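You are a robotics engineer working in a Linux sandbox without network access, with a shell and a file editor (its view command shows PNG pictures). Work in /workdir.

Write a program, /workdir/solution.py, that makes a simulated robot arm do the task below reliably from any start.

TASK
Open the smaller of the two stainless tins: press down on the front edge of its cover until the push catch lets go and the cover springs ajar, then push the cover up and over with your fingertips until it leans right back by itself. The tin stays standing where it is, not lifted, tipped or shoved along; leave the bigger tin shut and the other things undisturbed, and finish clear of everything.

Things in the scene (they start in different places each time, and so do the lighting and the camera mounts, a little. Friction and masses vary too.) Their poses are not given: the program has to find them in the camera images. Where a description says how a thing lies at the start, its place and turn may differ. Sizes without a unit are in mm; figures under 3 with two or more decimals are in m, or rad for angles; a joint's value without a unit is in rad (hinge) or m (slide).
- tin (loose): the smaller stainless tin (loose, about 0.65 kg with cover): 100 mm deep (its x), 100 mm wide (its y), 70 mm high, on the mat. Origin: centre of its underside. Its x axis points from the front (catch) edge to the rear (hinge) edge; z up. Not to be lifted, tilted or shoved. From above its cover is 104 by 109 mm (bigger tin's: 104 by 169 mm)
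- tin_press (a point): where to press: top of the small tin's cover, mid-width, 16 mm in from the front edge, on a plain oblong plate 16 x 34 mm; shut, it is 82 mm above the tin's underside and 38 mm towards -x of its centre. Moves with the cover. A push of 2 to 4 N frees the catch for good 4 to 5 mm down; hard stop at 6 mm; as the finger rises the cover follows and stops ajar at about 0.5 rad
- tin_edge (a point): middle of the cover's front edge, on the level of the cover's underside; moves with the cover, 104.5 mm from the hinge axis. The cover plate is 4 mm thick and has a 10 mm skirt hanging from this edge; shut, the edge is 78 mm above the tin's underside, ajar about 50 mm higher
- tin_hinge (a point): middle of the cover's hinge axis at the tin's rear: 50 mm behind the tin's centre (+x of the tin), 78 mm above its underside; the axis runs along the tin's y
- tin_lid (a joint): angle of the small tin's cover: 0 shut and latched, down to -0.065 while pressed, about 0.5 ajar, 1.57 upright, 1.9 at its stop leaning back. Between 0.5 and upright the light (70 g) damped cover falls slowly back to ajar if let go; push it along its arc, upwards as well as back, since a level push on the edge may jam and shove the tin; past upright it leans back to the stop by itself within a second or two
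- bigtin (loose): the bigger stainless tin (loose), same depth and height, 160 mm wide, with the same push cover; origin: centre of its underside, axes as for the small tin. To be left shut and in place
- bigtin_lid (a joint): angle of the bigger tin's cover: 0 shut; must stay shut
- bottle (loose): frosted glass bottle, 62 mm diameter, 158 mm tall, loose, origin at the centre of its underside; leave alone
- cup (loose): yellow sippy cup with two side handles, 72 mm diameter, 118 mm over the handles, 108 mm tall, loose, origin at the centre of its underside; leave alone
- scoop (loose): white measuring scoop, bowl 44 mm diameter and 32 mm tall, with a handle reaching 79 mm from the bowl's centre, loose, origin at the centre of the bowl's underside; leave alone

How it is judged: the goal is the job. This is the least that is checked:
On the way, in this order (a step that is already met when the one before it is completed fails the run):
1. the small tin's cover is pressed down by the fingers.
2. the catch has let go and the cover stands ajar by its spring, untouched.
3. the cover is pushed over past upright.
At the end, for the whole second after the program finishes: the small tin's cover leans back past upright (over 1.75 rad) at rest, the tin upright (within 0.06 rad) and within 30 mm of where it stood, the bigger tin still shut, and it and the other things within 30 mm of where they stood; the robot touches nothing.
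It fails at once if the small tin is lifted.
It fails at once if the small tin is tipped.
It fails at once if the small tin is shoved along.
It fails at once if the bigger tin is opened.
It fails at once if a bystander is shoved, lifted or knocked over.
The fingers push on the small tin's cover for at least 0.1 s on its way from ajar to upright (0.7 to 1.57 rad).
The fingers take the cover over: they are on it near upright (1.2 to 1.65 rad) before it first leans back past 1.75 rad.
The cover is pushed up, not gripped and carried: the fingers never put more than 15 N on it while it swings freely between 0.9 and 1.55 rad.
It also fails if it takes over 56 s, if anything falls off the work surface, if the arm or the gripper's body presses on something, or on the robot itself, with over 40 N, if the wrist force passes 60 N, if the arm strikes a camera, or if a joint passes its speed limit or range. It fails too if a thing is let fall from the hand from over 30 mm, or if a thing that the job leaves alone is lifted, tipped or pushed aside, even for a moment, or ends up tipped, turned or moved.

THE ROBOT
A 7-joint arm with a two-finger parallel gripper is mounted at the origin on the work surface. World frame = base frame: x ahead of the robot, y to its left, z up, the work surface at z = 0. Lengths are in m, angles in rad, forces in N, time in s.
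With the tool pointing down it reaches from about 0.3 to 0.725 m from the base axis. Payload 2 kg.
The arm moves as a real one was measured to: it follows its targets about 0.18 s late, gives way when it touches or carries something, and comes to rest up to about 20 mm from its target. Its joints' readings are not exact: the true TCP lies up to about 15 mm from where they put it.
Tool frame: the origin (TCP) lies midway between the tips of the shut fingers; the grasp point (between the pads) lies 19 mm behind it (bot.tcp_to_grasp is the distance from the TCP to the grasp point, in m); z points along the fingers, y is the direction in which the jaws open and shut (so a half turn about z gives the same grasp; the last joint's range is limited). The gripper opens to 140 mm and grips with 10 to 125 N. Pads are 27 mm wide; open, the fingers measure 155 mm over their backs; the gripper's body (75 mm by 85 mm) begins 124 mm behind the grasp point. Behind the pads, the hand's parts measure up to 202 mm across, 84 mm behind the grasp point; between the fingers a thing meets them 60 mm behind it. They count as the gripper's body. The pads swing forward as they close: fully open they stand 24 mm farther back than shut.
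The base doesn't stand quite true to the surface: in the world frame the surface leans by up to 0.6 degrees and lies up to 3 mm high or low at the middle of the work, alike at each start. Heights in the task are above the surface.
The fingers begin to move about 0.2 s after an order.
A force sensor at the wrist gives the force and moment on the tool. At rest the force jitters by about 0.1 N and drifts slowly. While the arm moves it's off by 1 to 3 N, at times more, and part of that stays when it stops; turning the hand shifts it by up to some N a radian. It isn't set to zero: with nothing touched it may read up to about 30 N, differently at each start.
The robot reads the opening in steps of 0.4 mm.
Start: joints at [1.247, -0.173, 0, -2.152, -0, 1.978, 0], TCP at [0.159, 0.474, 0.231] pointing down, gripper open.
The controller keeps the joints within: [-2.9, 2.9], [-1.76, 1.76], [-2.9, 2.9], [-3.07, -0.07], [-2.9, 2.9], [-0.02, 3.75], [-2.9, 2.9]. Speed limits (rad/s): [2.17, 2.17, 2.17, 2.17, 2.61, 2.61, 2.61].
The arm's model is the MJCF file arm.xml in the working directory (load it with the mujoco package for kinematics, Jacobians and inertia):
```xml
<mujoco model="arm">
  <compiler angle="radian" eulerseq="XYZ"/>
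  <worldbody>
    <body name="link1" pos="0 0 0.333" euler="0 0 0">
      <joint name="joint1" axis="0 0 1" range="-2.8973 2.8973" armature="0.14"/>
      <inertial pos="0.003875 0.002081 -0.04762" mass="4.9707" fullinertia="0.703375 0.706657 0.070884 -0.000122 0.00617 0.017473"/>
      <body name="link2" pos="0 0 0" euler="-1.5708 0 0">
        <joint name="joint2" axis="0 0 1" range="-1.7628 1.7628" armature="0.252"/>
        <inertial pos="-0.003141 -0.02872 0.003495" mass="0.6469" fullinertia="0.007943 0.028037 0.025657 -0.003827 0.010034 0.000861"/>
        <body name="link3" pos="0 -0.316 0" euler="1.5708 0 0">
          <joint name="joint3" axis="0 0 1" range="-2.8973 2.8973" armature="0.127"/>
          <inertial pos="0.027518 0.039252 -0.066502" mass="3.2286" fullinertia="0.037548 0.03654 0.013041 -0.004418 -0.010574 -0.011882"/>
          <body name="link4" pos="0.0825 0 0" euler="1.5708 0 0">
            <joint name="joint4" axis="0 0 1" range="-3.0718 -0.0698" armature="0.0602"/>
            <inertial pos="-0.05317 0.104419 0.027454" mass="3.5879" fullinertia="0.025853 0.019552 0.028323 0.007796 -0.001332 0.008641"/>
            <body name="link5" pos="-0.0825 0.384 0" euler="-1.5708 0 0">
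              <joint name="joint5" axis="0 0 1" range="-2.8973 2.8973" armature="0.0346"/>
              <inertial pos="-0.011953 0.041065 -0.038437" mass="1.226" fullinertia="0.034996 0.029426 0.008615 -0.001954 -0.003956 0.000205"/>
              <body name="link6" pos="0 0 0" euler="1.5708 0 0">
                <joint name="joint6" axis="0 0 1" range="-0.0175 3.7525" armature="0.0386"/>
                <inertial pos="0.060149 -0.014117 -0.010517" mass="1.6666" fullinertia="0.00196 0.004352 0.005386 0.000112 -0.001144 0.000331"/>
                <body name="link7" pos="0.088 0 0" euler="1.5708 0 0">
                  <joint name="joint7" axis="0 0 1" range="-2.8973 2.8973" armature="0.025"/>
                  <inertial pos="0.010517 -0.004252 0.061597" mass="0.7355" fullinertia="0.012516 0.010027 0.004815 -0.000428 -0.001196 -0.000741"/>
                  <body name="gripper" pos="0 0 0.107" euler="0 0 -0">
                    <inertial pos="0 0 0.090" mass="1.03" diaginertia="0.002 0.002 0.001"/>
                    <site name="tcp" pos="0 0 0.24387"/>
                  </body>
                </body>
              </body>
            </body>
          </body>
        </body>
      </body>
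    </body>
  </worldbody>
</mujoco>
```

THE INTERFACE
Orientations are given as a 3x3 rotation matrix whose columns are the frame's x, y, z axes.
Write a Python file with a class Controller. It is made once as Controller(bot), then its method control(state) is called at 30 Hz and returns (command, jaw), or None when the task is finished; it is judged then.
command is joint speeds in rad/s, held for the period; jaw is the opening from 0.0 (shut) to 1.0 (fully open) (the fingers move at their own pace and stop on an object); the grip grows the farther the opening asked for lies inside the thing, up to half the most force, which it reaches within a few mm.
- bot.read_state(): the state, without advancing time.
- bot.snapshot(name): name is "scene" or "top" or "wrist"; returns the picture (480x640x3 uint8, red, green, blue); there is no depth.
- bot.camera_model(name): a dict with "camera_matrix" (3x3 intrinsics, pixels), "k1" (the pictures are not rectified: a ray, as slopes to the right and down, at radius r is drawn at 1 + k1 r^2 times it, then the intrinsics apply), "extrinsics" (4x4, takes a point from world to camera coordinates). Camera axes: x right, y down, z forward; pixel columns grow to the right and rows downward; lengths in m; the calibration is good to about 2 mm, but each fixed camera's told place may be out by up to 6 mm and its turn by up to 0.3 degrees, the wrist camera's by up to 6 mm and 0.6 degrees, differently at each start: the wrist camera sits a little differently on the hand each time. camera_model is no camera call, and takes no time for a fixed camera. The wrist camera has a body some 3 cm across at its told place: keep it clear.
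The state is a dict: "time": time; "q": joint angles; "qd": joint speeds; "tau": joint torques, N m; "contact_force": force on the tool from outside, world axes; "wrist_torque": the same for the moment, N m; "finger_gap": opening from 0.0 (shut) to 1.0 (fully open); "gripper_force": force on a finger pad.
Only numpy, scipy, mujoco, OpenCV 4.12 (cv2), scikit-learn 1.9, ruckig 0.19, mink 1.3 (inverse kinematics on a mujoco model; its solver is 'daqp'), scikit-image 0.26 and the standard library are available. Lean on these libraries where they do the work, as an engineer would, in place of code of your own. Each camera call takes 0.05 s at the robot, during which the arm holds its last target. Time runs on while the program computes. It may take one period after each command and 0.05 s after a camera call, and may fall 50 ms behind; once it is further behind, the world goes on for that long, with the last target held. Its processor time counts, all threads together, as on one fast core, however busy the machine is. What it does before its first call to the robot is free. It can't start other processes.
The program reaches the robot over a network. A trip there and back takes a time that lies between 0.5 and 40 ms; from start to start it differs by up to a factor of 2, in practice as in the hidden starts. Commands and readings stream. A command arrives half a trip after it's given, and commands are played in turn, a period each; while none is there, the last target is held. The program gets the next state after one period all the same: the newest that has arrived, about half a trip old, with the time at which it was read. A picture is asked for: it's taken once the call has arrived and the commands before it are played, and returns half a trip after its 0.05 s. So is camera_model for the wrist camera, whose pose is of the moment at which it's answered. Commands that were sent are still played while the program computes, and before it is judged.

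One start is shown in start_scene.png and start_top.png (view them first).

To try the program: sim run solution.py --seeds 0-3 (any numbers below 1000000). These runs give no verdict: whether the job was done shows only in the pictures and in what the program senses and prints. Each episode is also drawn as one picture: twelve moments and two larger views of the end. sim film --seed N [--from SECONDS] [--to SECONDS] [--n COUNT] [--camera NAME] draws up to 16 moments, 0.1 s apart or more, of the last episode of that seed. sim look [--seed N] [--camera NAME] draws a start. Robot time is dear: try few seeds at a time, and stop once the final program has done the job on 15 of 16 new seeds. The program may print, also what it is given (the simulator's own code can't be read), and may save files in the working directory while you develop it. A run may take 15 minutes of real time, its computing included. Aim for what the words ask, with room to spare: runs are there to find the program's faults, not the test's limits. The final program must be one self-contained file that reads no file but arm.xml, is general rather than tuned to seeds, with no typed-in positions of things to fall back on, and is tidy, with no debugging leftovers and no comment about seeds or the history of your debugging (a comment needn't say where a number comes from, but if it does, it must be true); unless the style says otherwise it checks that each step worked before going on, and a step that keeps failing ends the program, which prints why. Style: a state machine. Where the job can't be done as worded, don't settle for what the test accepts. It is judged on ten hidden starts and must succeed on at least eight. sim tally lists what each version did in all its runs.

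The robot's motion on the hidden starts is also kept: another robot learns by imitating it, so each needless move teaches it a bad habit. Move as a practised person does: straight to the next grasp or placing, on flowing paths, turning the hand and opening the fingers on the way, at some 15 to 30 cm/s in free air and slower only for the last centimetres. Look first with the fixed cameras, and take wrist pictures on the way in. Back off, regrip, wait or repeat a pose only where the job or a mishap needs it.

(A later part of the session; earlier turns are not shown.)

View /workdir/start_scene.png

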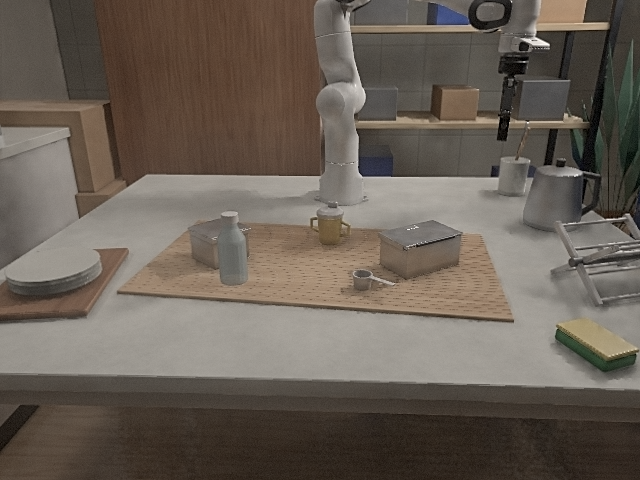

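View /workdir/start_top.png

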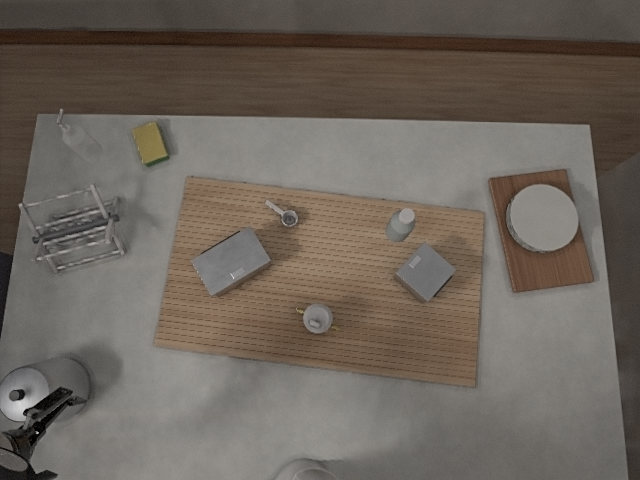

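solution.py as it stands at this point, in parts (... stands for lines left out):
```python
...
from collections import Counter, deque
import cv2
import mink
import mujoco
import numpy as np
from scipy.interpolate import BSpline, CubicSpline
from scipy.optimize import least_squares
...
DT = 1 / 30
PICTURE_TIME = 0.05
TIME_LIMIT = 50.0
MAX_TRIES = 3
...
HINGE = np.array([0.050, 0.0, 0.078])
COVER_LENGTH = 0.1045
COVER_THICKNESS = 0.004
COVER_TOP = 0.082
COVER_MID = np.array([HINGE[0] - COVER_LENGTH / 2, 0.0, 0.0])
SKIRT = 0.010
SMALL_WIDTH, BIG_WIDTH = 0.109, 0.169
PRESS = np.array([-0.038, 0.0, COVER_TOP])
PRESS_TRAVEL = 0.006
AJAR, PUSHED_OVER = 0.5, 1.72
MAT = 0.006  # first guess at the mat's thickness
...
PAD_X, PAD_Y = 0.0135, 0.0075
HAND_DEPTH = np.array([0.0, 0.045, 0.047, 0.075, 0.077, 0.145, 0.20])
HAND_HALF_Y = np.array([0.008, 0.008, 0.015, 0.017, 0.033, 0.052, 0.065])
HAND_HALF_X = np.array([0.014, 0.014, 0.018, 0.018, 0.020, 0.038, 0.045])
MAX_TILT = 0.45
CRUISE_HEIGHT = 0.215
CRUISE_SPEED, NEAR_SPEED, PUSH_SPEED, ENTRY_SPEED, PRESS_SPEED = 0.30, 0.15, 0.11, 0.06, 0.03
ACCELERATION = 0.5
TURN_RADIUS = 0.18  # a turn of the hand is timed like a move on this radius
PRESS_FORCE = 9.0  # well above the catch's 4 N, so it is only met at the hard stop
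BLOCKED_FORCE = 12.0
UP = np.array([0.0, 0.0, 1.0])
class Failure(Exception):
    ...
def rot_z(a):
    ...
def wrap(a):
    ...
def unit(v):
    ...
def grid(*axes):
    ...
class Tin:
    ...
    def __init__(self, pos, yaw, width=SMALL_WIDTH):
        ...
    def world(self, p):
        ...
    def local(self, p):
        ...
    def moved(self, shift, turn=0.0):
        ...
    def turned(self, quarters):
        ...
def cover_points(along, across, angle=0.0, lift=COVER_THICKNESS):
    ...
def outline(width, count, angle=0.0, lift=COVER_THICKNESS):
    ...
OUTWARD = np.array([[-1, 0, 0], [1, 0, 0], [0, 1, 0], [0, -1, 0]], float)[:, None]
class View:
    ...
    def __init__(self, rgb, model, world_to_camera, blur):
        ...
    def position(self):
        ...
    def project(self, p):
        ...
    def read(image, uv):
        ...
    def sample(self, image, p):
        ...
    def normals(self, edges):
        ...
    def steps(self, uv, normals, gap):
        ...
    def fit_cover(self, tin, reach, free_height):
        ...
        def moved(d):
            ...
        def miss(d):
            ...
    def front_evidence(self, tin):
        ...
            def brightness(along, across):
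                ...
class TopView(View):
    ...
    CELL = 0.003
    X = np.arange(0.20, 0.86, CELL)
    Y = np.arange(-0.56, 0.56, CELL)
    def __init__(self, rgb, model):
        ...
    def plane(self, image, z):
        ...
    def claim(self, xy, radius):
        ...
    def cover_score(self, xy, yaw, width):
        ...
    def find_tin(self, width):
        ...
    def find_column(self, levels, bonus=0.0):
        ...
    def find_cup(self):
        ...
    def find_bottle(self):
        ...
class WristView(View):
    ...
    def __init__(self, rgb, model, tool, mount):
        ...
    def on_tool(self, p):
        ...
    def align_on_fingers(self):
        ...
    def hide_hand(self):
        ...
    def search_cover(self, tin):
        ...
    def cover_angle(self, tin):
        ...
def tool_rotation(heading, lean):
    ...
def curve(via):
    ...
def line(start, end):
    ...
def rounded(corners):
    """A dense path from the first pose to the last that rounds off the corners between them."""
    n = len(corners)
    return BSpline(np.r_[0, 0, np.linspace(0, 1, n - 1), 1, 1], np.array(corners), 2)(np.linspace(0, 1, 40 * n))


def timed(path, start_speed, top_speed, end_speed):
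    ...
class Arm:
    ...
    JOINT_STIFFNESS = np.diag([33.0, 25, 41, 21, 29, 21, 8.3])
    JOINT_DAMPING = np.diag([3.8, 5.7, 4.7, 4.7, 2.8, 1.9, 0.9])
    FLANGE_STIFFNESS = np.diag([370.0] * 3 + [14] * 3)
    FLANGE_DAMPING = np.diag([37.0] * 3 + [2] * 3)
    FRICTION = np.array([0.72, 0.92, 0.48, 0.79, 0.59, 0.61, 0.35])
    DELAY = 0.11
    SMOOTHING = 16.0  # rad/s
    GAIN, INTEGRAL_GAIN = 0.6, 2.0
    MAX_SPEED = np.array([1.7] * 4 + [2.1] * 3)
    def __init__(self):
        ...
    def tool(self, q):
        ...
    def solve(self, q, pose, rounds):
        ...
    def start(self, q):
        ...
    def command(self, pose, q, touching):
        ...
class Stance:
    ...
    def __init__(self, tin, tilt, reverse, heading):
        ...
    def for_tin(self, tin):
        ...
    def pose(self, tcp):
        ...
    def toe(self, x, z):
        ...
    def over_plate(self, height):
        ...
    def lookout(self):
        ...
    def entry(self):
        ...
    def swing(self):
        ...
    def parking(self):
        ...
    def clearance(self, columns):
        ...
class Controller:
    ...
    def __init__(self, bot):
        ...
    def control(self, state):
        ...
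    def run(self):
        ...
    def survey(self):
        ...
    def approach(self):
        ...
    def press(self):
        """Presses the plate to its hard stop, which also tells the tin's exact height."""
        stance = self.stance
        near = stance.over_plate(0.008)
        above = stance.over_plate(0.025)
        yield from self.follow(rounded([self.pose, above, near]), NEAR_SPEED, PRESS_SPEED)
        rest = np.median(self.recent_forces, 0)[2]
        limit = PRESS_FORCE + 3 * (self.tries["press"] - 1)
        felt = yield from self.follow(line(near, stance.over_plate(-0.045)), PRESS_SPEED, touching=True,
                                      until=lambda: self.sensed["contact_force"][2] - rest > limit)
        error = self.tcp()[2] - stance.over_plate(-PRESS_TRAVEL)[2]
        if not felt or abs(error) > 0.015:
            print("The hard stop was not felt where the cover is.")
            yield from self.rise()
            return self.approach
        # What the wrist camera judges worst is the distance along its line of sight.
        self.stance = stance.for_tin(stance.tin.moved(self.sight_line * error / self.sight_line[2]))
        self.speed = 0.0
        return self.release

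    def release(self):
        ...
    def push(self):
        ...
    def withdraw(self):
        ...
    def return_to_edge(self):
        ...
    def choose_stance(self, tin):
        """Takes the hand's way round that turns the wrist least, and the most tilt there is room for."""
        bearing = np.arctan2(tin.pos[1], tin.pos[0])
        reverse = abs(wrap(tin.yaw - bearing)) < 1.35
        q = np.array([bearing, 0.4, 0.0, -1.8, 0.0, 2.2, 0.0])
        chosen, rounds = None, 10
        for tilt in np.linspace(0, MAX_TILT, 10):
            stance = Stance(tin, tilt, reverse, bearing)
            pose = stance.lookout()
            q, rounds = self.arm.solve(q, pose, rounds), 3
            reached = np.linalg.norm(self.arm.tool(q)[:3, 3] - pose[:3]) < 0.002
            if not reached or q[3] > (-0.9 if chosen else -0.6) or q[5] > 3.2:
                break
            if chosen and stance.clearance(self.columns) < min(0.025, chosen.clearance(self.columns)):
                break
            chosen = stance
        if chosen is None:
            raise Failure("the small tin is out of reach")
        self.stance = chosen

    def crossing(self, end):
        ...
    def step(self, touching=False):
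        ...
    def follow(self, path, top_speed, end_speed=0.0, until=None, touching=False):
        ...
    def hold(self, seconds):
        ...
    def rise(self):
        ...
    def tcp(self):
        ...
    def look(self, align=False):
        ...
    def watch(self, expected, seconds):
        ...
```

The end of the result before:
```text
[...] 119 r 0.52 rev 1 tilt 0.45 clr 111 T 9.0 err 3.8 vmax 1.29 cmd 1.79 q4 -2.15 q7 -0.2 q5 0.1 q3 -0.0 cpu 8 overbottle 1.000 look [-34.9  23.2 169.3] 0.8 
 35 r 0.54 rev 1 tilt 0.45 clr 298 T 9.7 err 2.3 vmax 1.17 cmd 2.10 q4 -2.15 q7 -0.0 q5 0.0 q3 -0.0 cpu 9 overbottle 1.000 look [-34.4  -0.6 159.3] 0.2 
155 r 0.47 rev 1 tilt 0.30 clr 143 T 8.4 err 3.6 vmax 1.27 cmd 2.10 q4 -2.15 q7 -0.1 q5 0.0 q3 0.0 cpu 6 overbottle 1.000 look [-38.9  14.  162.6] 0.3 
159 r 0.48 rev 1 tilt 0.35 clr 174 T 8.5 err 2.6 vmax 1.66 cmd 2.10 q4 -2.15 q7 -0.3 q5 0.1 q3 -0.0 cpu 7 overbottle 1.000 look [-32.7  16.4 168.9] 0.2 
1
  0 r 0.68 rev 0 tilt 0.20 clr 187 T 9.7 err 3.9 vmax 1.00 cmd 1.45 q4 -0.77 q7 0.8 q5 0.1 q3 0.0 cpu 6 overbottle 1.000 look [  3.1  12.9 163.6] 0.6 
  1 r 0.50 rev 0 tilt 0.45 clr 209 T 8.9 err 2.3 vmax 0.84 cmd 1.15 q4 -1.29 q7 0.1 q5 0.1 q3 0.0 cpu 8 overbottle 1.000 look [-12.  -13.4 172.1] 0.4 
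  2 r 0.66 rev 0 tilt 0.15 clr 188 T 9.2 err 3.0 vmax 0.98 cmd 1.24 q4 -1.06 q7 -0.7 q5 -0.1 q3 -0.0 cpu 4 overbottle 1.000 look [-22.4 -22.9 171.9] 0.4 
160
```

```bash
cd /workdir; sed -i 's/np.linspace(0, 1, 40 \* n)/np.linspace(0, 1, 150 * n)/; s/near = stance.over_plate(0.008)/near = stance.over_plate(0.010)/' solution.py; sed -i "s/,r\[5\]\*10)/,r[5]*10,r[6]*10)/" mock.py; export OMP_NUM_THREADS=1; python mock.py 159 | awk 'NR<75'
```

```text
 0.00 s  survey
 0.00 s  approach
 2.43 s  press
 3.69 s  release
 4.82 s  push
 7.35 s  withdraw
Done: the cover leans back and the hand is clear.

0.03 approach [-202.   527.4  221.8] [-202.2  528.1  221.8] 17149 [-0.5 -2.5 -0.4 -2.5  0.   0.6 -1.2] [ 12.5  -1.7  -0.  -21.5  -0.   19.8  -0. ]
0.10 approach [-201.4  525.6  221.7] [-202.1  528.1  221.9] 1 [-0.6 -2.4 -0.3 -2.7  0.   0.9 -1.6] [ 12.5  -1.7  -0.  -21.5  -0.   19.8  -0. ]
0.17 approach [-200.   521.5  221.6] [-202.   527.9  222. ] 5 [-1.1 -3.3 -0.7 -3.6 -0.2  1.1 -2. ] [ 12.5  -1.7  -0.  -21.5  -0.   19.8  -0. ]
0.23 approach [-197.9  515.1  221.5] [-201.7  526.9  222.1] 20 [-1.2 -3.4 -0.8 -3.8 -0.5  1.3 -1.8] [ 12.5  -1.7  -0.  -21.5  -0.   19.8  -0. ]
0.30 approach [-195.1  506.7  221.3] [-201.3  524.2  222.1] 50 [-1.5 -3.8 -0.9 -4.2 -0.7  1.4 -1.9] [ 12.5  -1.7  -0.1 -21.6  -0.   19.8  -0. ]
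0.37 approach [-191.6  496.2  221. ] [-200.3  519.2  222. ] 86 [-1.9 -4.3 -1.1 -4.7 -0.8  1.4 -1.8] [ 12.4  -1.9  -0.1 -21.7  -0.   19.8  -0.1]
0.43 approach [-187.4  483.6  220.7] [-198.5  511.9  221.9] 122 [-2.2 -4.9 -1.3 -5.2 -0.9  1.4 -1.5] [ 12.4  -2.   -0.2 -21.9  -0.   19.8  -0.2]
0.50 approach [-182.6  469.1  220.4] [-195.5  502.7  221.9] 153 [-2.6 -5.6 -1.6 -5.7 -1.   1.4 -1.1] [ 12.3  -2.2  -0.2 -22.1  -0.   19.8  -0.3]
0.57 approach [-177.1  452.6  220. ] [-191.2  491.5  221.8] 188 [-3.1 -6.3 -1.7 -6.2 -1.   1.5 -0.7] [ 12.2  -2.5  -0.3 -22.4  -0.   19.9  -0.4]
0.63 approach [-171.1  434.5  219.5] [-186.1  478.4  221.7] 220 [-3.6 -6.2 -1.7 -6.1 -1.   1.5 -0.1] [ 12.   -2.7  -0.4 -22.7  -0.1  19.9  -0.5]
0.70 approach [-165.   416.4  219.1] [-180.4  463.4  221.4] 246 [-3.9 -5.4 -1.4 -5.3 -0.9  1.5  0.5] [ 11.8  -3.1  -0.5 -23.   -0.1  20.   -0.6]
0.77 approach [-159.1  398.6  218.7] [-174.7  447.1  221.1] 263 [-4.4 -5.6 -1.3 -5.2 -1.1  1.5  1.2] [ 11.6  -3.4  -0.6 -23.4  -0.2  20.1  -0.6]
0.83 approach [-153.2  380.9  218.2] [-168.9  430.1  220.6] 272 [-4.6 -5.7 -1.2 -5.1 -1.4  1.6  3.5] [ 11.4  -3.8  -0.7 -23.7  -0.3  20.2  -0.6]
0.90 approach [-147.4  363.4  217.8] [-163.1  412.8  220.1] 275 [-5.1 -5.6 -1.1 -5.  -1.3  1.6  2.3] [ 11.1  -4.2  -0.8 -24.1  -0.3  20.3  -0.6]
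0.97 approach [-141.7  346.1  217.4] [-157.4  395.3  219.5] 276 [-5.5 -5.4 -1.  -4.7 -1.2  1.6  1.8] [ 10.8  -4.6  -0.9 -24.5  -0.4  20.4  -0.6]
1.03 approach [-136.  329.  217.] [-151.7  377.8  218.9] 276 [-5.8 -5.2 -0.9 -4.4 -1.2  1.7  1.7] [ 10.5  -5.   -1.  -24.9  -0.5  20.5  -0.6]
1.10 approach [-130.3  311.9  216.6] [-145.8  360.3  218.3] 277 [-5.9 -4.9 -0.8 -4.1 -1.2  1.7  1.9] [ 10.2  -5.4  -1.  -25.2  -0.5  20.6  -0.6]
1.17 approach [-124.7  295.   216.2] [-140.   342.8  217.8] 277 [-6.1 -4.5 -0.7 -3.8 -1.2  1.8  1.9] [  9.8  -5.7  -1.1 -25.5  -0.6  20.8  -0.6]
1.23 approach [-119.   278.1  215.7] [-134.1  325.3  217.3] 276 [-6.3 -4.1 -0.7 -3.5 -1.1  1.9  1.5] [  9.4  -6.1  -1.2 -25.9  -0.7  20.9  -0.6]
1.30 approach [-113.4  261.2  215.3] [-128.4  308.1  216.8] 271 [-6.4 -3.6 -0.6 -3.2 -1.1  2.   1.2] [  9.   -6.4  -1.2 -26.2  -0.7  21.   -0.5]
1.37 approach [-107.8  244.3  214.9] [-122.8  291.1  216.3] 267 [-6.6 -3.1 -0.6 -2.9 -1.   2.1  1. ] [  8.6  -6.8  -1.3 -26.4  -0.8  21.1  -0.4]
1.43 approach [-102.2  227.4  214.5] [-117.3  274.4  215.9] 264 [-6.7 -2.5 -0.7 -2.5 -1.   2.3  0.8] [  8.2  -7.1  -1.3 -26.7  -0.9  21.3  -0.3]
1.50 approach [-96.5 210.4 214.1] [-111.8  257.7  215.4] 264 [-6.7 -1.9 -0.7 -2.2 -0.9  2.4  0.5] [  7.8  -7.3  -1.4 -26.9  -0.9  21.4  -0.2]
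1.57 approach [-90.9 193.4 213.7] [-106.3  240.9  215. ] 265 [-6.8 -1.3 -0.7 -1.8 -0.9  2.6  0.3] [  7.4  -7.6  -1.4 -27.2  -1.   21.5  -0.1]
1.63 approach [-85.2 176.2 213.3] [-100.7  224.1  214.5] 267 [-6.7 -0.6 -0.8 -1.4 -0.8  2.8 -0.1] [  6.9  -7.8  -1.5 -27.4  -1.1  21.7  -0.1]
1.70 approach [-79.4 158.9 212.9] [-95.  207.1 214. ] 269 [-6.8  0.2 -0.9 -1.  -0.5  3.  -1.4] [  6.5  -8.   -1.5 -27.5  -1.1  21.9  -0. ]
1.77 approach [-73.6 141.5 212.4] [-89.3 190.  213.6] 271 [-6.8  0.9 -1.1 -0.5 -0.2  3.2 -3.2] [  6.   -8.1  -1.5 -27.7  -1.2  22.   -0. ]
1.83 approach [-67.7 123.8 212. ] [-83.5 172.7 213.1] 274 [-6.4  2.  -1.1  0.1 -0.2  3.4 -2.4] [  5.6  -8.2  -1.6 -27.8  -1.2  22.2  -0. ]
1.90 approach [-61.8 106.  211.1] [-77.7 155.2 212.7] 276 [-6.2  6.  -1.2  1.5 -0.1  4.5 -2.4] [  5.1  -8.2  -1.6 -27.9  -1.3  22.4  -0. ]
1.97 approach [-55.8  88.  208.9] [-71.8 137.8 212.1] 276 [-5.9  5.1 -1.5  0.8  0.1  4.9 -3.1] [  4.7  -8.2  -1.7 -28.   -1.3  22.7  -0. ]
2.03 approach [-49.9  70.1 205. ] [-66.2 120.4 211.5] 272 [-5.5  5.8 -1.8  0.7  0.7  5.6 -4.2] [  4.3  -8.2  -1.8 -28.1  -1.4  22.9  -0.1]
2.10 approach [-44.   52.5 198.9] [-60.7 103.4 210.2] 269 [-5.1  6.9 -1.9  0.6  2.3  6.5 -5.2] [  3.9  -8.1  -1.9 -28.1  -1.4  23.2  -0.2]
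2.17 approach [-38.7  36.6 190.4] [-55.   86.1 207.7] 278 [-4.   6.1 -1.5 -0.3  2.4  6.9 -5.1] [  3.5  -8.   -2.  -28.1  -1.4  23.5  -0.3]
2.23 approach [-34.5  24.  180.2] [-49.2  68.6 203.2] 286 [-3.2  5.1 -1.  -1.1  2.2  6.8 -4.9] [  3.1  -7.7  -2.1 -28.2  -1.4  23.8  -0.6]
2.30 approach [-31.5  14.9 169.3] [-43.8  51.7 196.6] 284 [-2.6  4.2 -0.5 -1.5  2.7  6.3 -4.9] [  2.8  -7.4  -2.2 -28.2  -1.4  24.2  -0.8]
2.37 approach [-29.5   8.7 158.8] [-39.1  36.5 188. ] 265 [-2.2  3.3 -0.  -1.5  3.2  5.5 -4.8] [  2.5  -7.1  -2.3 -28.2  -1.4  24.6  -1.1]
2.43 approach [-28.2   4.8 149.2] [-35.3  24.5 178. ] 234 [-2.   3.1  0.5 -1.6  3.1  5.  -4.2] [  2.3  -6.7  -2.4 -28.2  -1.3  25.1  -1.4]
2.56 press [-27.4   3.5 139. ] [-30.8   9.8 159. ] 173 [ 0.9 -1.5  2.7 -0.8  0.7 -0.7  1.5] [  2.   -6.   -2.5 -28.3  -1.   25.8  -1.8]
2.62 press [-26.7   2.4 128.7] [-29.5   5.9 150.3] 135 [-1.7  5.   0.9 -1.2  3.3  6.2 -3.8] [  1.9  -5.7  -2.5 -28.3  -0.9  26.1  -2. ]
2.69 press [-26.1   1.3 118.4] [-28.1   4.4 142.9] 110 [-1.4  5.2  0.8 -1.4  3.6  6.6 -3.9] [  1.8  -5.5  -2.4 -28.4  -0.7  26.3  -2.2]
2.76 press [-25.6   0.5 109.2] [-26.5   4.1 136.1] 104 [-1.3  2.8  1.  -1.7  3.4  5.1 -3.5] [  1.8  -5.3  -2.4 -28.5  -0.6  26.6  -2.3]
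2.82 press [-25.4   0.1 102.4] [-25.2   3.9 129.1] 108 [-1.1  1.8  1.  -1.4  3.1  3.7 -2.9] [  1.7  -5.1  -2.4 -28.5  -0.4  26.9  -2.5]
2.89 press [-25.3   0.   98. ] [-24.6   3.2 121.7] 113 [-1.   1.2  1.2 -0.9  2.6  2.3 -2.2] [  1.6  -4.9  -2.3 -28.6  -0.2  27.3  -2.7]
2.96 press [-25.3  -0.   95.6] [-24.8   2.  114.3] 111 [-0.8  1.1  1.2 -0.2  2.1  1.2 -1.5] [  1.6  -4.7  -2.2 -28.7   0.   27.6  -2.9]
3.02 press [-25.3  -0.   93.6] [-25.6   0.7 107.7] 99 [-0.4  2.3  1.2  0.3  2.   1.4 -1.3] [  1.5  -4.5  -2.1 -28.8   0.2  27.8  -3.1]
3.09 press [-25.3  -0.   91.6] [-26.4  -0.4 102.1] 81 [-0.5  1.7  1.2  0.3  1.9  1.1 -1.2] [  1.4  -4.3  -2.1 -28.9   0.4  28.   -3.3]
3.16 press [-25.3  -0.   89.6] [-26.8  -1.1  97.8] 62 [-0.5  1.2  1.1  0.1  1.8  0.9 -1.2] [  1.3  -4.2  -2.  -28.9   0.5  28.1  -3.4]
3.22 press [-25.3  -0.   87.6] [-26.7  -1.3  94.4] 47 [-0.6  0.9  1.  -0.1  1.7  0.9 -1.3] [  1.3  -4.1  -1.9 -28.9   0.7  28.2  -3.5]
3.29 press [-25.3  -0.   85.6] [-26.3  -1.2  91.8] 38 [-0.5  0.8  0.9 -0.2  1.7  1.  -1.3] [  1.2  -4.   -1.8 -28.9   0.8  28.3  -3.6]
3.36 press [-25.3  -0.   83.6] [-25.9  -0.9  89.6] 32 [-0.5  0.9  0.7 -0.2  1.6  1.  -1.3] [  1.2  -3.9  -1.8 -28.9   0.9  28.4  -3.7]
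3.42 press [-25.3  -0.   81.6] [-25.5  -0.7  87.7] 28 [-0.3  1.   0.6 -0.2  1.6  1.1 -1.2] [  1.2  -3.8  -1.7 -28.9   1.1  28.5  -3.8]
3.49 press [-25.3  -0.   79.7] [-25.2  -0.6  86. ] 26 [-0.2  1.   0.5 -0.2  1.5  1.2 -1.2] [  1.1  -3.8  -1.6 -28.9   1.2  28.5  -3.8]
3.56 press [-25.3  -0.   77.7] [-25.   -0.7  84.3] 26 [-0.   1.1  0.4 -0.2  1.5  1.2 -1.1] [  1.1  -3.7  -1.6 -28.9   1.3  28.6  -3.9]
3.62 press [-25.3  -0.   75.7] [-24.9  -0.8  82.5] 27 [ 0.1  1.1  0.3 -0.1  1.5  1.1 -1. ] [  1.1  -3.6  -1.5 -28.9   1.4  28.7  -4. ]
3.69 press [-25.3  -0.   73.7] [-25.   -0.9  80.6] 29 [ 0.3  1.1  0.2 -0.1  1.5  1.1 -1. ] [  1.1  -3.6  -1.5 -28.9   1.5  28.8  -4.1]
3.76 release [-25.3  -0.   74.7] [-25.   -0.8  78.7] 28 [-1.8 -3.2  1.5 -0.2  0.3 -2.2 -0.2] [  1.1  -3.5  -1.5 -28.9   1.6  28.8  -4.2]
3.82 release [-25.3   0.   78. ] [-25.2  -0.6  77.3] 18 [-2.1 -6.8  1.5 -0.1 -0.4 -7.8  0.4] [  1.1  -3.5  -1.4 -29.    1.7  28.9  -4.2]
3.89 release [-25.3  -0.   83.4] [-25.1  -0.6  77.4] 9 [-2.1 -4.7  1.6  0.6 -4.  -5.5  5.3] [  1.   -3.5  -1.4 -29.    1.7  28.9  -4.2]
3.96 release [-25.3  -0.   91. ] [-24.7  -1.2  78.6] 26 [-2.1 -4.8  1.7  1.  -3.3 -5.9  3.7] [  0.9  -3.5  -1.3 -28.9   1.7  28.9  -4.2]
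4.02 release [-25.3  -0.  100.5] [-24.5  -1.7  81.2] 45 [-1.9 -4.4  1.6  1.6 -2.2 -6.3  2.5] [  0.8  -3.6  -1.2 -28.9   1.7  28.8  -4.2]
4.09 release [-25.3  -0.  110.4] [-24.9  -1.5  85.8] 78 [-1.5 -2.8  1.3  1.9 -1.7 -5.1  1.9] [  0.7  -3.7  -1.1 -28.9   1.7  28.6  -4.2]
4.16 release [-26.7  -0.  119.7] [-25.   -0.9  92.8] 114 [-1.6 -6.2  0.8 -1.3 -1.8 -4.7  1.4] [  0.6  -3.9  -1.  -28.8   1.7  28.2  -4.2]
4.22 release [-32.1  -0.  127.1] [-25.1  -0.4 101.7] 139 [-1.7 -9.4  0.4 -4.2 -1.7 -4.4  0.8] [  0.5  -4.2  -0.9 -28.8   1.7  27.9  -4.2]
4.29 release [-40.5  -0.  132.1] [-26.4  -0.3 111.2] 144 [-1.4 -7.4  0.2 -4.9 -1.  -2.4 -0. ] [  0.4  -4.5  -0.8 -28.7   1.7  27.5  -4.2]
4.36 release [-50.  -0. 135.] [-29.9  -0.4 120. ] 142 [-1.5 -5.7 -0.2 -3.4  0.1 -2.6 -3. ] [  0.2  -4.9  -0.7 -28.7   1.6  27.2  -4.2]
4.42 release [-59.4   0.  136.5] [-35.4  -0.7 127.5] 139 [-1.2 -4.1 -0.6 -2.5  0.1 -2.1 -2.9] [  0.1  -5.3  -0.7 -28.8   1.5  26.9  -4.1]
```

```bash
cd /workdir; python - <<'E'
s=open('solution.py').read()
s=s.replace("""            if not reached or q[3] > (-0.9 if chosen else -0.6) or q[5] > 3.2:
""","""            stretched, folded = (-0.9, -2.78) if chosen else (-0.6, -2.95)
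            if not (reached and folded < q[3] < stretched):
""")
open('solution.py','w').write(s)
E
export OMP_NUM_THREADS=1; python mock.py >mock.txt; sort -k7 -n mock.txt | head -16; sort -k17 -n mock.txt | tail -3; grep -c . mock.txt
cat > devtail.py <<'E'

import pickle
_C=Controller
class Controller(_C):
    def __init__(s,bot):
        super().__init__(bot); s.log=[]; s.pics=[]; s.scene0=bot.snapshot('scene')
    def look(s,align=False):
        snap=s.bot.snapshot; got=[]
        class B:
            def snapshot(_,n): got.append(snap(n)); return got[0]
            read_state=s.bot.read_state
        b=s.bot; s.bot=B(); m=s.mount; v=super().look(align); s.bot=b
        s.pics.append(dict(rgb=got[0],tool=v.tool,mount0=m,mount=s.mount,align=align,t=s.sensed['time'],tin=(s.stance.tin.pos,s.stance.tin.yaw))); return v
    def control(s,st):
        r=super().control(st)
        if r is not None: s.log.append((st,s.pose.copy(),r[0],(s.stance.tin.pos,s.stance.tin.yaw) if hasattr(s,'stance') else None,dict(s.tries)))
        else:
            p=s.pics[0]['tin'][0]; n='data/r_%d_%d.pkl'%(p[0]*1000,p[1]*1000); print(n,'tilt',s.stance.tilt,'rev',s.stance.reverse)
            pickle.dump(dict(log=s.log,pics=s.pics,model=s.wrist_model,scene=(s.scene0,s.bot.snapshot('scene'),s.bot.camera_model('scene')),tilt=s.stance.tilt,rev=s.stance.reverse),open(n,'wb'))
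        return r
E
cat solution.py devtail.py > dev.py; sim run dev.py --seeds 27,159,13,45
```

```text
 27 r 0.66 rev 0 tilt 0.05 clr 40 T 9.5 err 3.6 vmax 0.92 cmd 1.43 q4 -1.15 q7 0.1 q5 0.0 q3 0.0 cpu 3 overbottle 1.000 look [-18.9 -10.7 164.2] 0.9 
 62 r 0.66 rev 0 tilt 0.10 clr 220 T 9.5 err 3.6 vmax 0.99 cmd 1.46 q4 -1.01 q7 -0.2 q5 -0.0 q3 -0.0 cpu 3 overbottle 1.000 look [ -5.4  -7.  165.7] 0.6 
116 r 0.71 rev 0 tilt 0.10 clr 51 T 9.4 err 3.0 vmax 1.10 cmd 1.70 q4 -1.10 q7 -1.2 q5 -0.1 q3 -0.0 cpu 3 overbottle 1.000 look [-28.5  -8.3 163.2] 0.3 
155 r 0.47 rev 1 tilt 0.10 clr 144 T 8.6 err 2.6 vmax 0.60 cmd 0.78 q4 -2.15 q7 -0.1 q5 0.0 q3 0.0 cpu 9 overbottle 1.000 look [-36.8  13.  159.9] 0.3 
  2 r 0.66 rev 0 tilt 0.15 clr 188 T 9.3 err 3.0 vmax 0.98 cmd 1.24 q4 -1.06 q7 -0.7 q5 -0.1 q3 -0.0 cpu 4 overbottle 1.000 look [-22.4 -22.9 171.9] 0.4 
 67 r 0.64 rev 0 tilt 0.15 clr 242 T 9.5 err 2.2 vmax 1.02 cmd 1.50 q4 -0.95 q7 0.0 q5 0.0 q3 0.0 cpu 4 overbottle 1.000 look [ -5.  -24.8 171.8] 0.5 
 74 r 0.66 rev 0 tilt 0.15 clr 110 T 9.3 err 2.2 vmax 0.92 cmd 1.32 q4 -1.00 q7 0.7 q5 0.1 q3 0.0 cpu 4 overbottle 1.000 look [-10.6  -9.7 157.7] 0.3 
 79 r 0.63 rev 0 tilt 0.15 clr 86 T 9.2 err 2.1 vmax 0.86 cmd 1.27 q4 -1.14 q7 0.5 q5 0.1 q3 0.0 cpu 4 overbottle 1.000 look [-12.9  -4.1 176. ] 0.4 
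112 r 0.65 rev 0 tilt 0.15 clr 255 T 9.5 err 1.5 vmax 1.02 cmd 1.37 q4 -0.98 q7 -0.5 q5 -0.1 q3 -0.0 cpu 4 overbottle 1.000 look [-20.4 -30.7 169.5] 0.3 
159 r 0.48 rev 1 tilt 0.15 clr 174 T 8.6 err 2.8 vmax 0.63 cmd 0.81 q4 -2.15 q7 -0.3 q5 0.0 q3 -0.0 cpu 4 overbottle 1.000 look [-32.7  18.4 171.5] 0.5 
  0 r 0.68 rev 0 tilt 0.20 clr 187 T 9.7 err 4.0 vmax 1.01 cmd 1.46 q4 -0.77 q7 0.8 q5 0.1 q3 0.0 cpu 7 overbottle 1.000 look [  3.1  12.9 163.6] 0.6 
 72 r 0.50 rev 1 tilt 0.20 clr 137 T 8.9 err 3.1 vmax 0.65 cmd 0.85 q4 -2.15 q7 -0.1 q5 0.0 q3 0.0 cpu 4 overbottle 1.000 look [-36.6  20.7 170. ] 0.8 
 89 r 0.49 rev 1 tilt 0.20 clr 281 T 8.1 err 3.3 vmax 0.71 cmd 0.75 q4 -2.15 q7 0.5 q5 -0.1 q3 0.0 cpu 5 overbottle 1.000 look [-40.8  19.6 160.3] 0.7 
101 r 0.65 rev 0 tilt 0.20 clr 196 T 8.2 err 2.5 vmax 1.02 cmd 1.48 q4 -0.87 q7 -0.5 q5 -0.1 q3 -0.0 cpu 5 overbottle 1.000 look [-19.3 -34.6 171.1] 0.3 
130 r 0.52 rev 1 tilt 0.20 clr 321 T 8.1 err 2.3 vmax 0.53 cmd 0.82 q4 -2.15 q7 -0.1 q5 0.0 q3 0.0 cpu 5 overbottle 1.000 look [-33.7  30.4 168.9] 0.9 
150 r 0.62 rev 0 tilt 0.20 clr 62 T 9.0 err 2.5 vmax 0.93 cmd 1.39 q4 -1.05 q7 -0.2 q5 -0.0 q3 0.0 cpu 5 overbottle 1.000 look [-13.7 -19.  175.3] 0.3 
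 83 r 0.54 rev 0 tilt 0.45 clr 373 T 7.5 err 2.8 vmax 1.02 cmd 1.59 q4 -0.94 q7 -0.0 q5 -0.0 q3 -0.0 cpu 8 overbottle 1.000 look [-13.  -23.1 170.8] 0.7 
140 r 0.59 rev 1 tilt 0.45 clr 111 T 8.0 err 2.3 vmax 1.58 cmd 1.62 q4 -2.00 q7 -1.7 q5 0.5 q3 0.0 cpu 8 overbottle 1.000 look [ -9.4  16.9 164.5] 0.6 
116 r 0.71 rev 0 tilt 0.10 clr 51 T 9.4 err 3.0 vmax 1.10 cmd 1.70 q4 -1.10 q7 -1.2 q5 -0.1 q3 -0.0 cpu 3 overbottle 1.000 look [-28.5  -8.3 163.2] 0.3 
160
seed 27: stopped at 3.71 s: the program stopped with an error, or used up its computing time (3.71 s, 0.12 s of it while the program computed)
  peaks (forces smoothed over 0.04 s; joint_speed as a share of its limit): {'wrist_N': 1.62, 'joint_speed': 0.45}
  printed:
    Traceback (most recent call last):
      File "/workdir/dev.py", line 771, in control
        r=super().control(st)
      File "/workdir/dev.py", line 548, in control
        return next(self.job, None)
      File "/workdir/dev.py", line 568, in run
        state = yield from state()
                ^^^^^^^^^^^^^^^^^^
      File "/workdir/dev.py", line 594, in approach
        view = self.look(align=True)
      File "/workdir/dev.py", line 768, in look
        b=s.bot; s.bot=B(); m=s.mount; v=super().look(align); s.bot=b
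                                         ~~~~~~~~~~~~^^^^^^^
      File "/workdir/dev.py", line 741, in look
        after = self.bot.read_state()
    TypeError: make.<locals>.<lambda>() takes 0 positional arguments but 1 was given
     0.05 s  survey
     0.05 s  approach
seed 159: stopped at 2.64 s: the program stopped with an error, or used up its computing time (2.64 s, 0.12 s of it while the program computed)
  peaks (forces smoothed over 0.04 s; joint_speed as a share of its limit): {'wrist_N': 1.29, 'joint_speed': 0.28}
  printed:
    Traceback (most recent call last):
      File "/workdir/dev.py", line 771, in control
        r=super().control(st)
      File "/workdir/dev.py", line 548, in control
        return next(self.job, None)
      File "/workdir/dev.py", line 568, in run
        state = yield from state()
                ^^^^^^^^^^^^^^^^^^
      File "/workdir/dev.py", line 594, in approach
        view = self.look(align=True)
      File "/workdir/dev.py", line 768, in look
        b=s.bot; s.bot=B(); m=s.mount; v=super().look(align); s.bot=b
                                         ~~~~~~~~~~~~^^^^^^^
      File "/workdir/dev.py", line 741, in look
        after = self.bot.read_state()
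    TypeError: make.<locals>.<lambda>() takes 0 positional arguments but 1 was given
     0.05 s  survey
     0.05 s  approach
seed 13: stopped at 2.68 s: the program stopped with an error, or used up its computing time (2.68 s, 0.12 s of it while the program computed)
  peaks (forces smoothed over 0.04 s; joint_speed as a share of its limit): {'wrist_N': 1.23, 'joint_speed': 0.32}
  printed:
    Traceback (most recent call last):
      File "/workdir/dev.py", line 771, in control
        r=super().control(st)
      File "/workdir/dev.py", line 548, in control
        return next(self.job, None)
      File "/workdir/dev.py", line 568, in run
        state = yield from state()
                ^^^^^^^^^^^^^^^^^^
      File "/workdir/dev.py", line 594, in approach
        view = self.look(align=True)
      File "/workdir/dev.py", line 768, in look
        b=s.bot; s.bot=B(); m=s.mount; v=super().look(align); s.bot=b
                                         ~~~~~~~~~~~~^^^^^^^
      File "/workdir/dev.py", line 741, in look
        after = self.bot.read_state()
    TypeError: make.<locals>.<lambda>() takes 0 positional arguments but 1 was given
     0.05 s  survey
     0.05 s  approach
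seed 45: stopped at 3.28 s: the program stopped with an error, or used up its computing time (3.28 s, 0.12 s of it while the program computed)
  peaks (forces smoothed over 0.04 s; joint_speed as a share of its limit): {'wrist_N': 1.31, 'joint_speed': 0.24}
  printed:
    Traceback (most recent call last):
      File "/workdir/dev.py", line 771, in control
        r=super().control(st)
      File "/workdir/dev.py", line 548, in control
        return next(self.job, None)
      File "/workdir/dev.py", line 568, in run
        state = yield from state()
                ^^^^^^^^^^^^^^^^^^
      File "/workdir/dev.py", line 594, in approach
        view = self.look(align=True)
      File "/workdir/dev.py", line 768, in look
        b=s.bot; s.bot=B(); m=s.mount; v=super().look(align); s.bot=b
                                         ~~~~~~~~~~~~^^^^^^^
      File "/workdir/dev.py", line 741, in look
        after = self.bot.read_state()
    TypeError: make.<locals>.<lambda>() takes 0 positional arguments but 1 was given
     0.05 s  survey
     0.05 s  approach
seed 13 drawn, picture: /workdir/pics/film_7_13.png
seed 27 drawn, picture: /workdir/pics/film_7_27.png
seed 45 drawn, picture: /workdir/pics/film_7_45.png
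seed 159 drawn, picture: /workdir/pics/film_7_159.png
4 run
```

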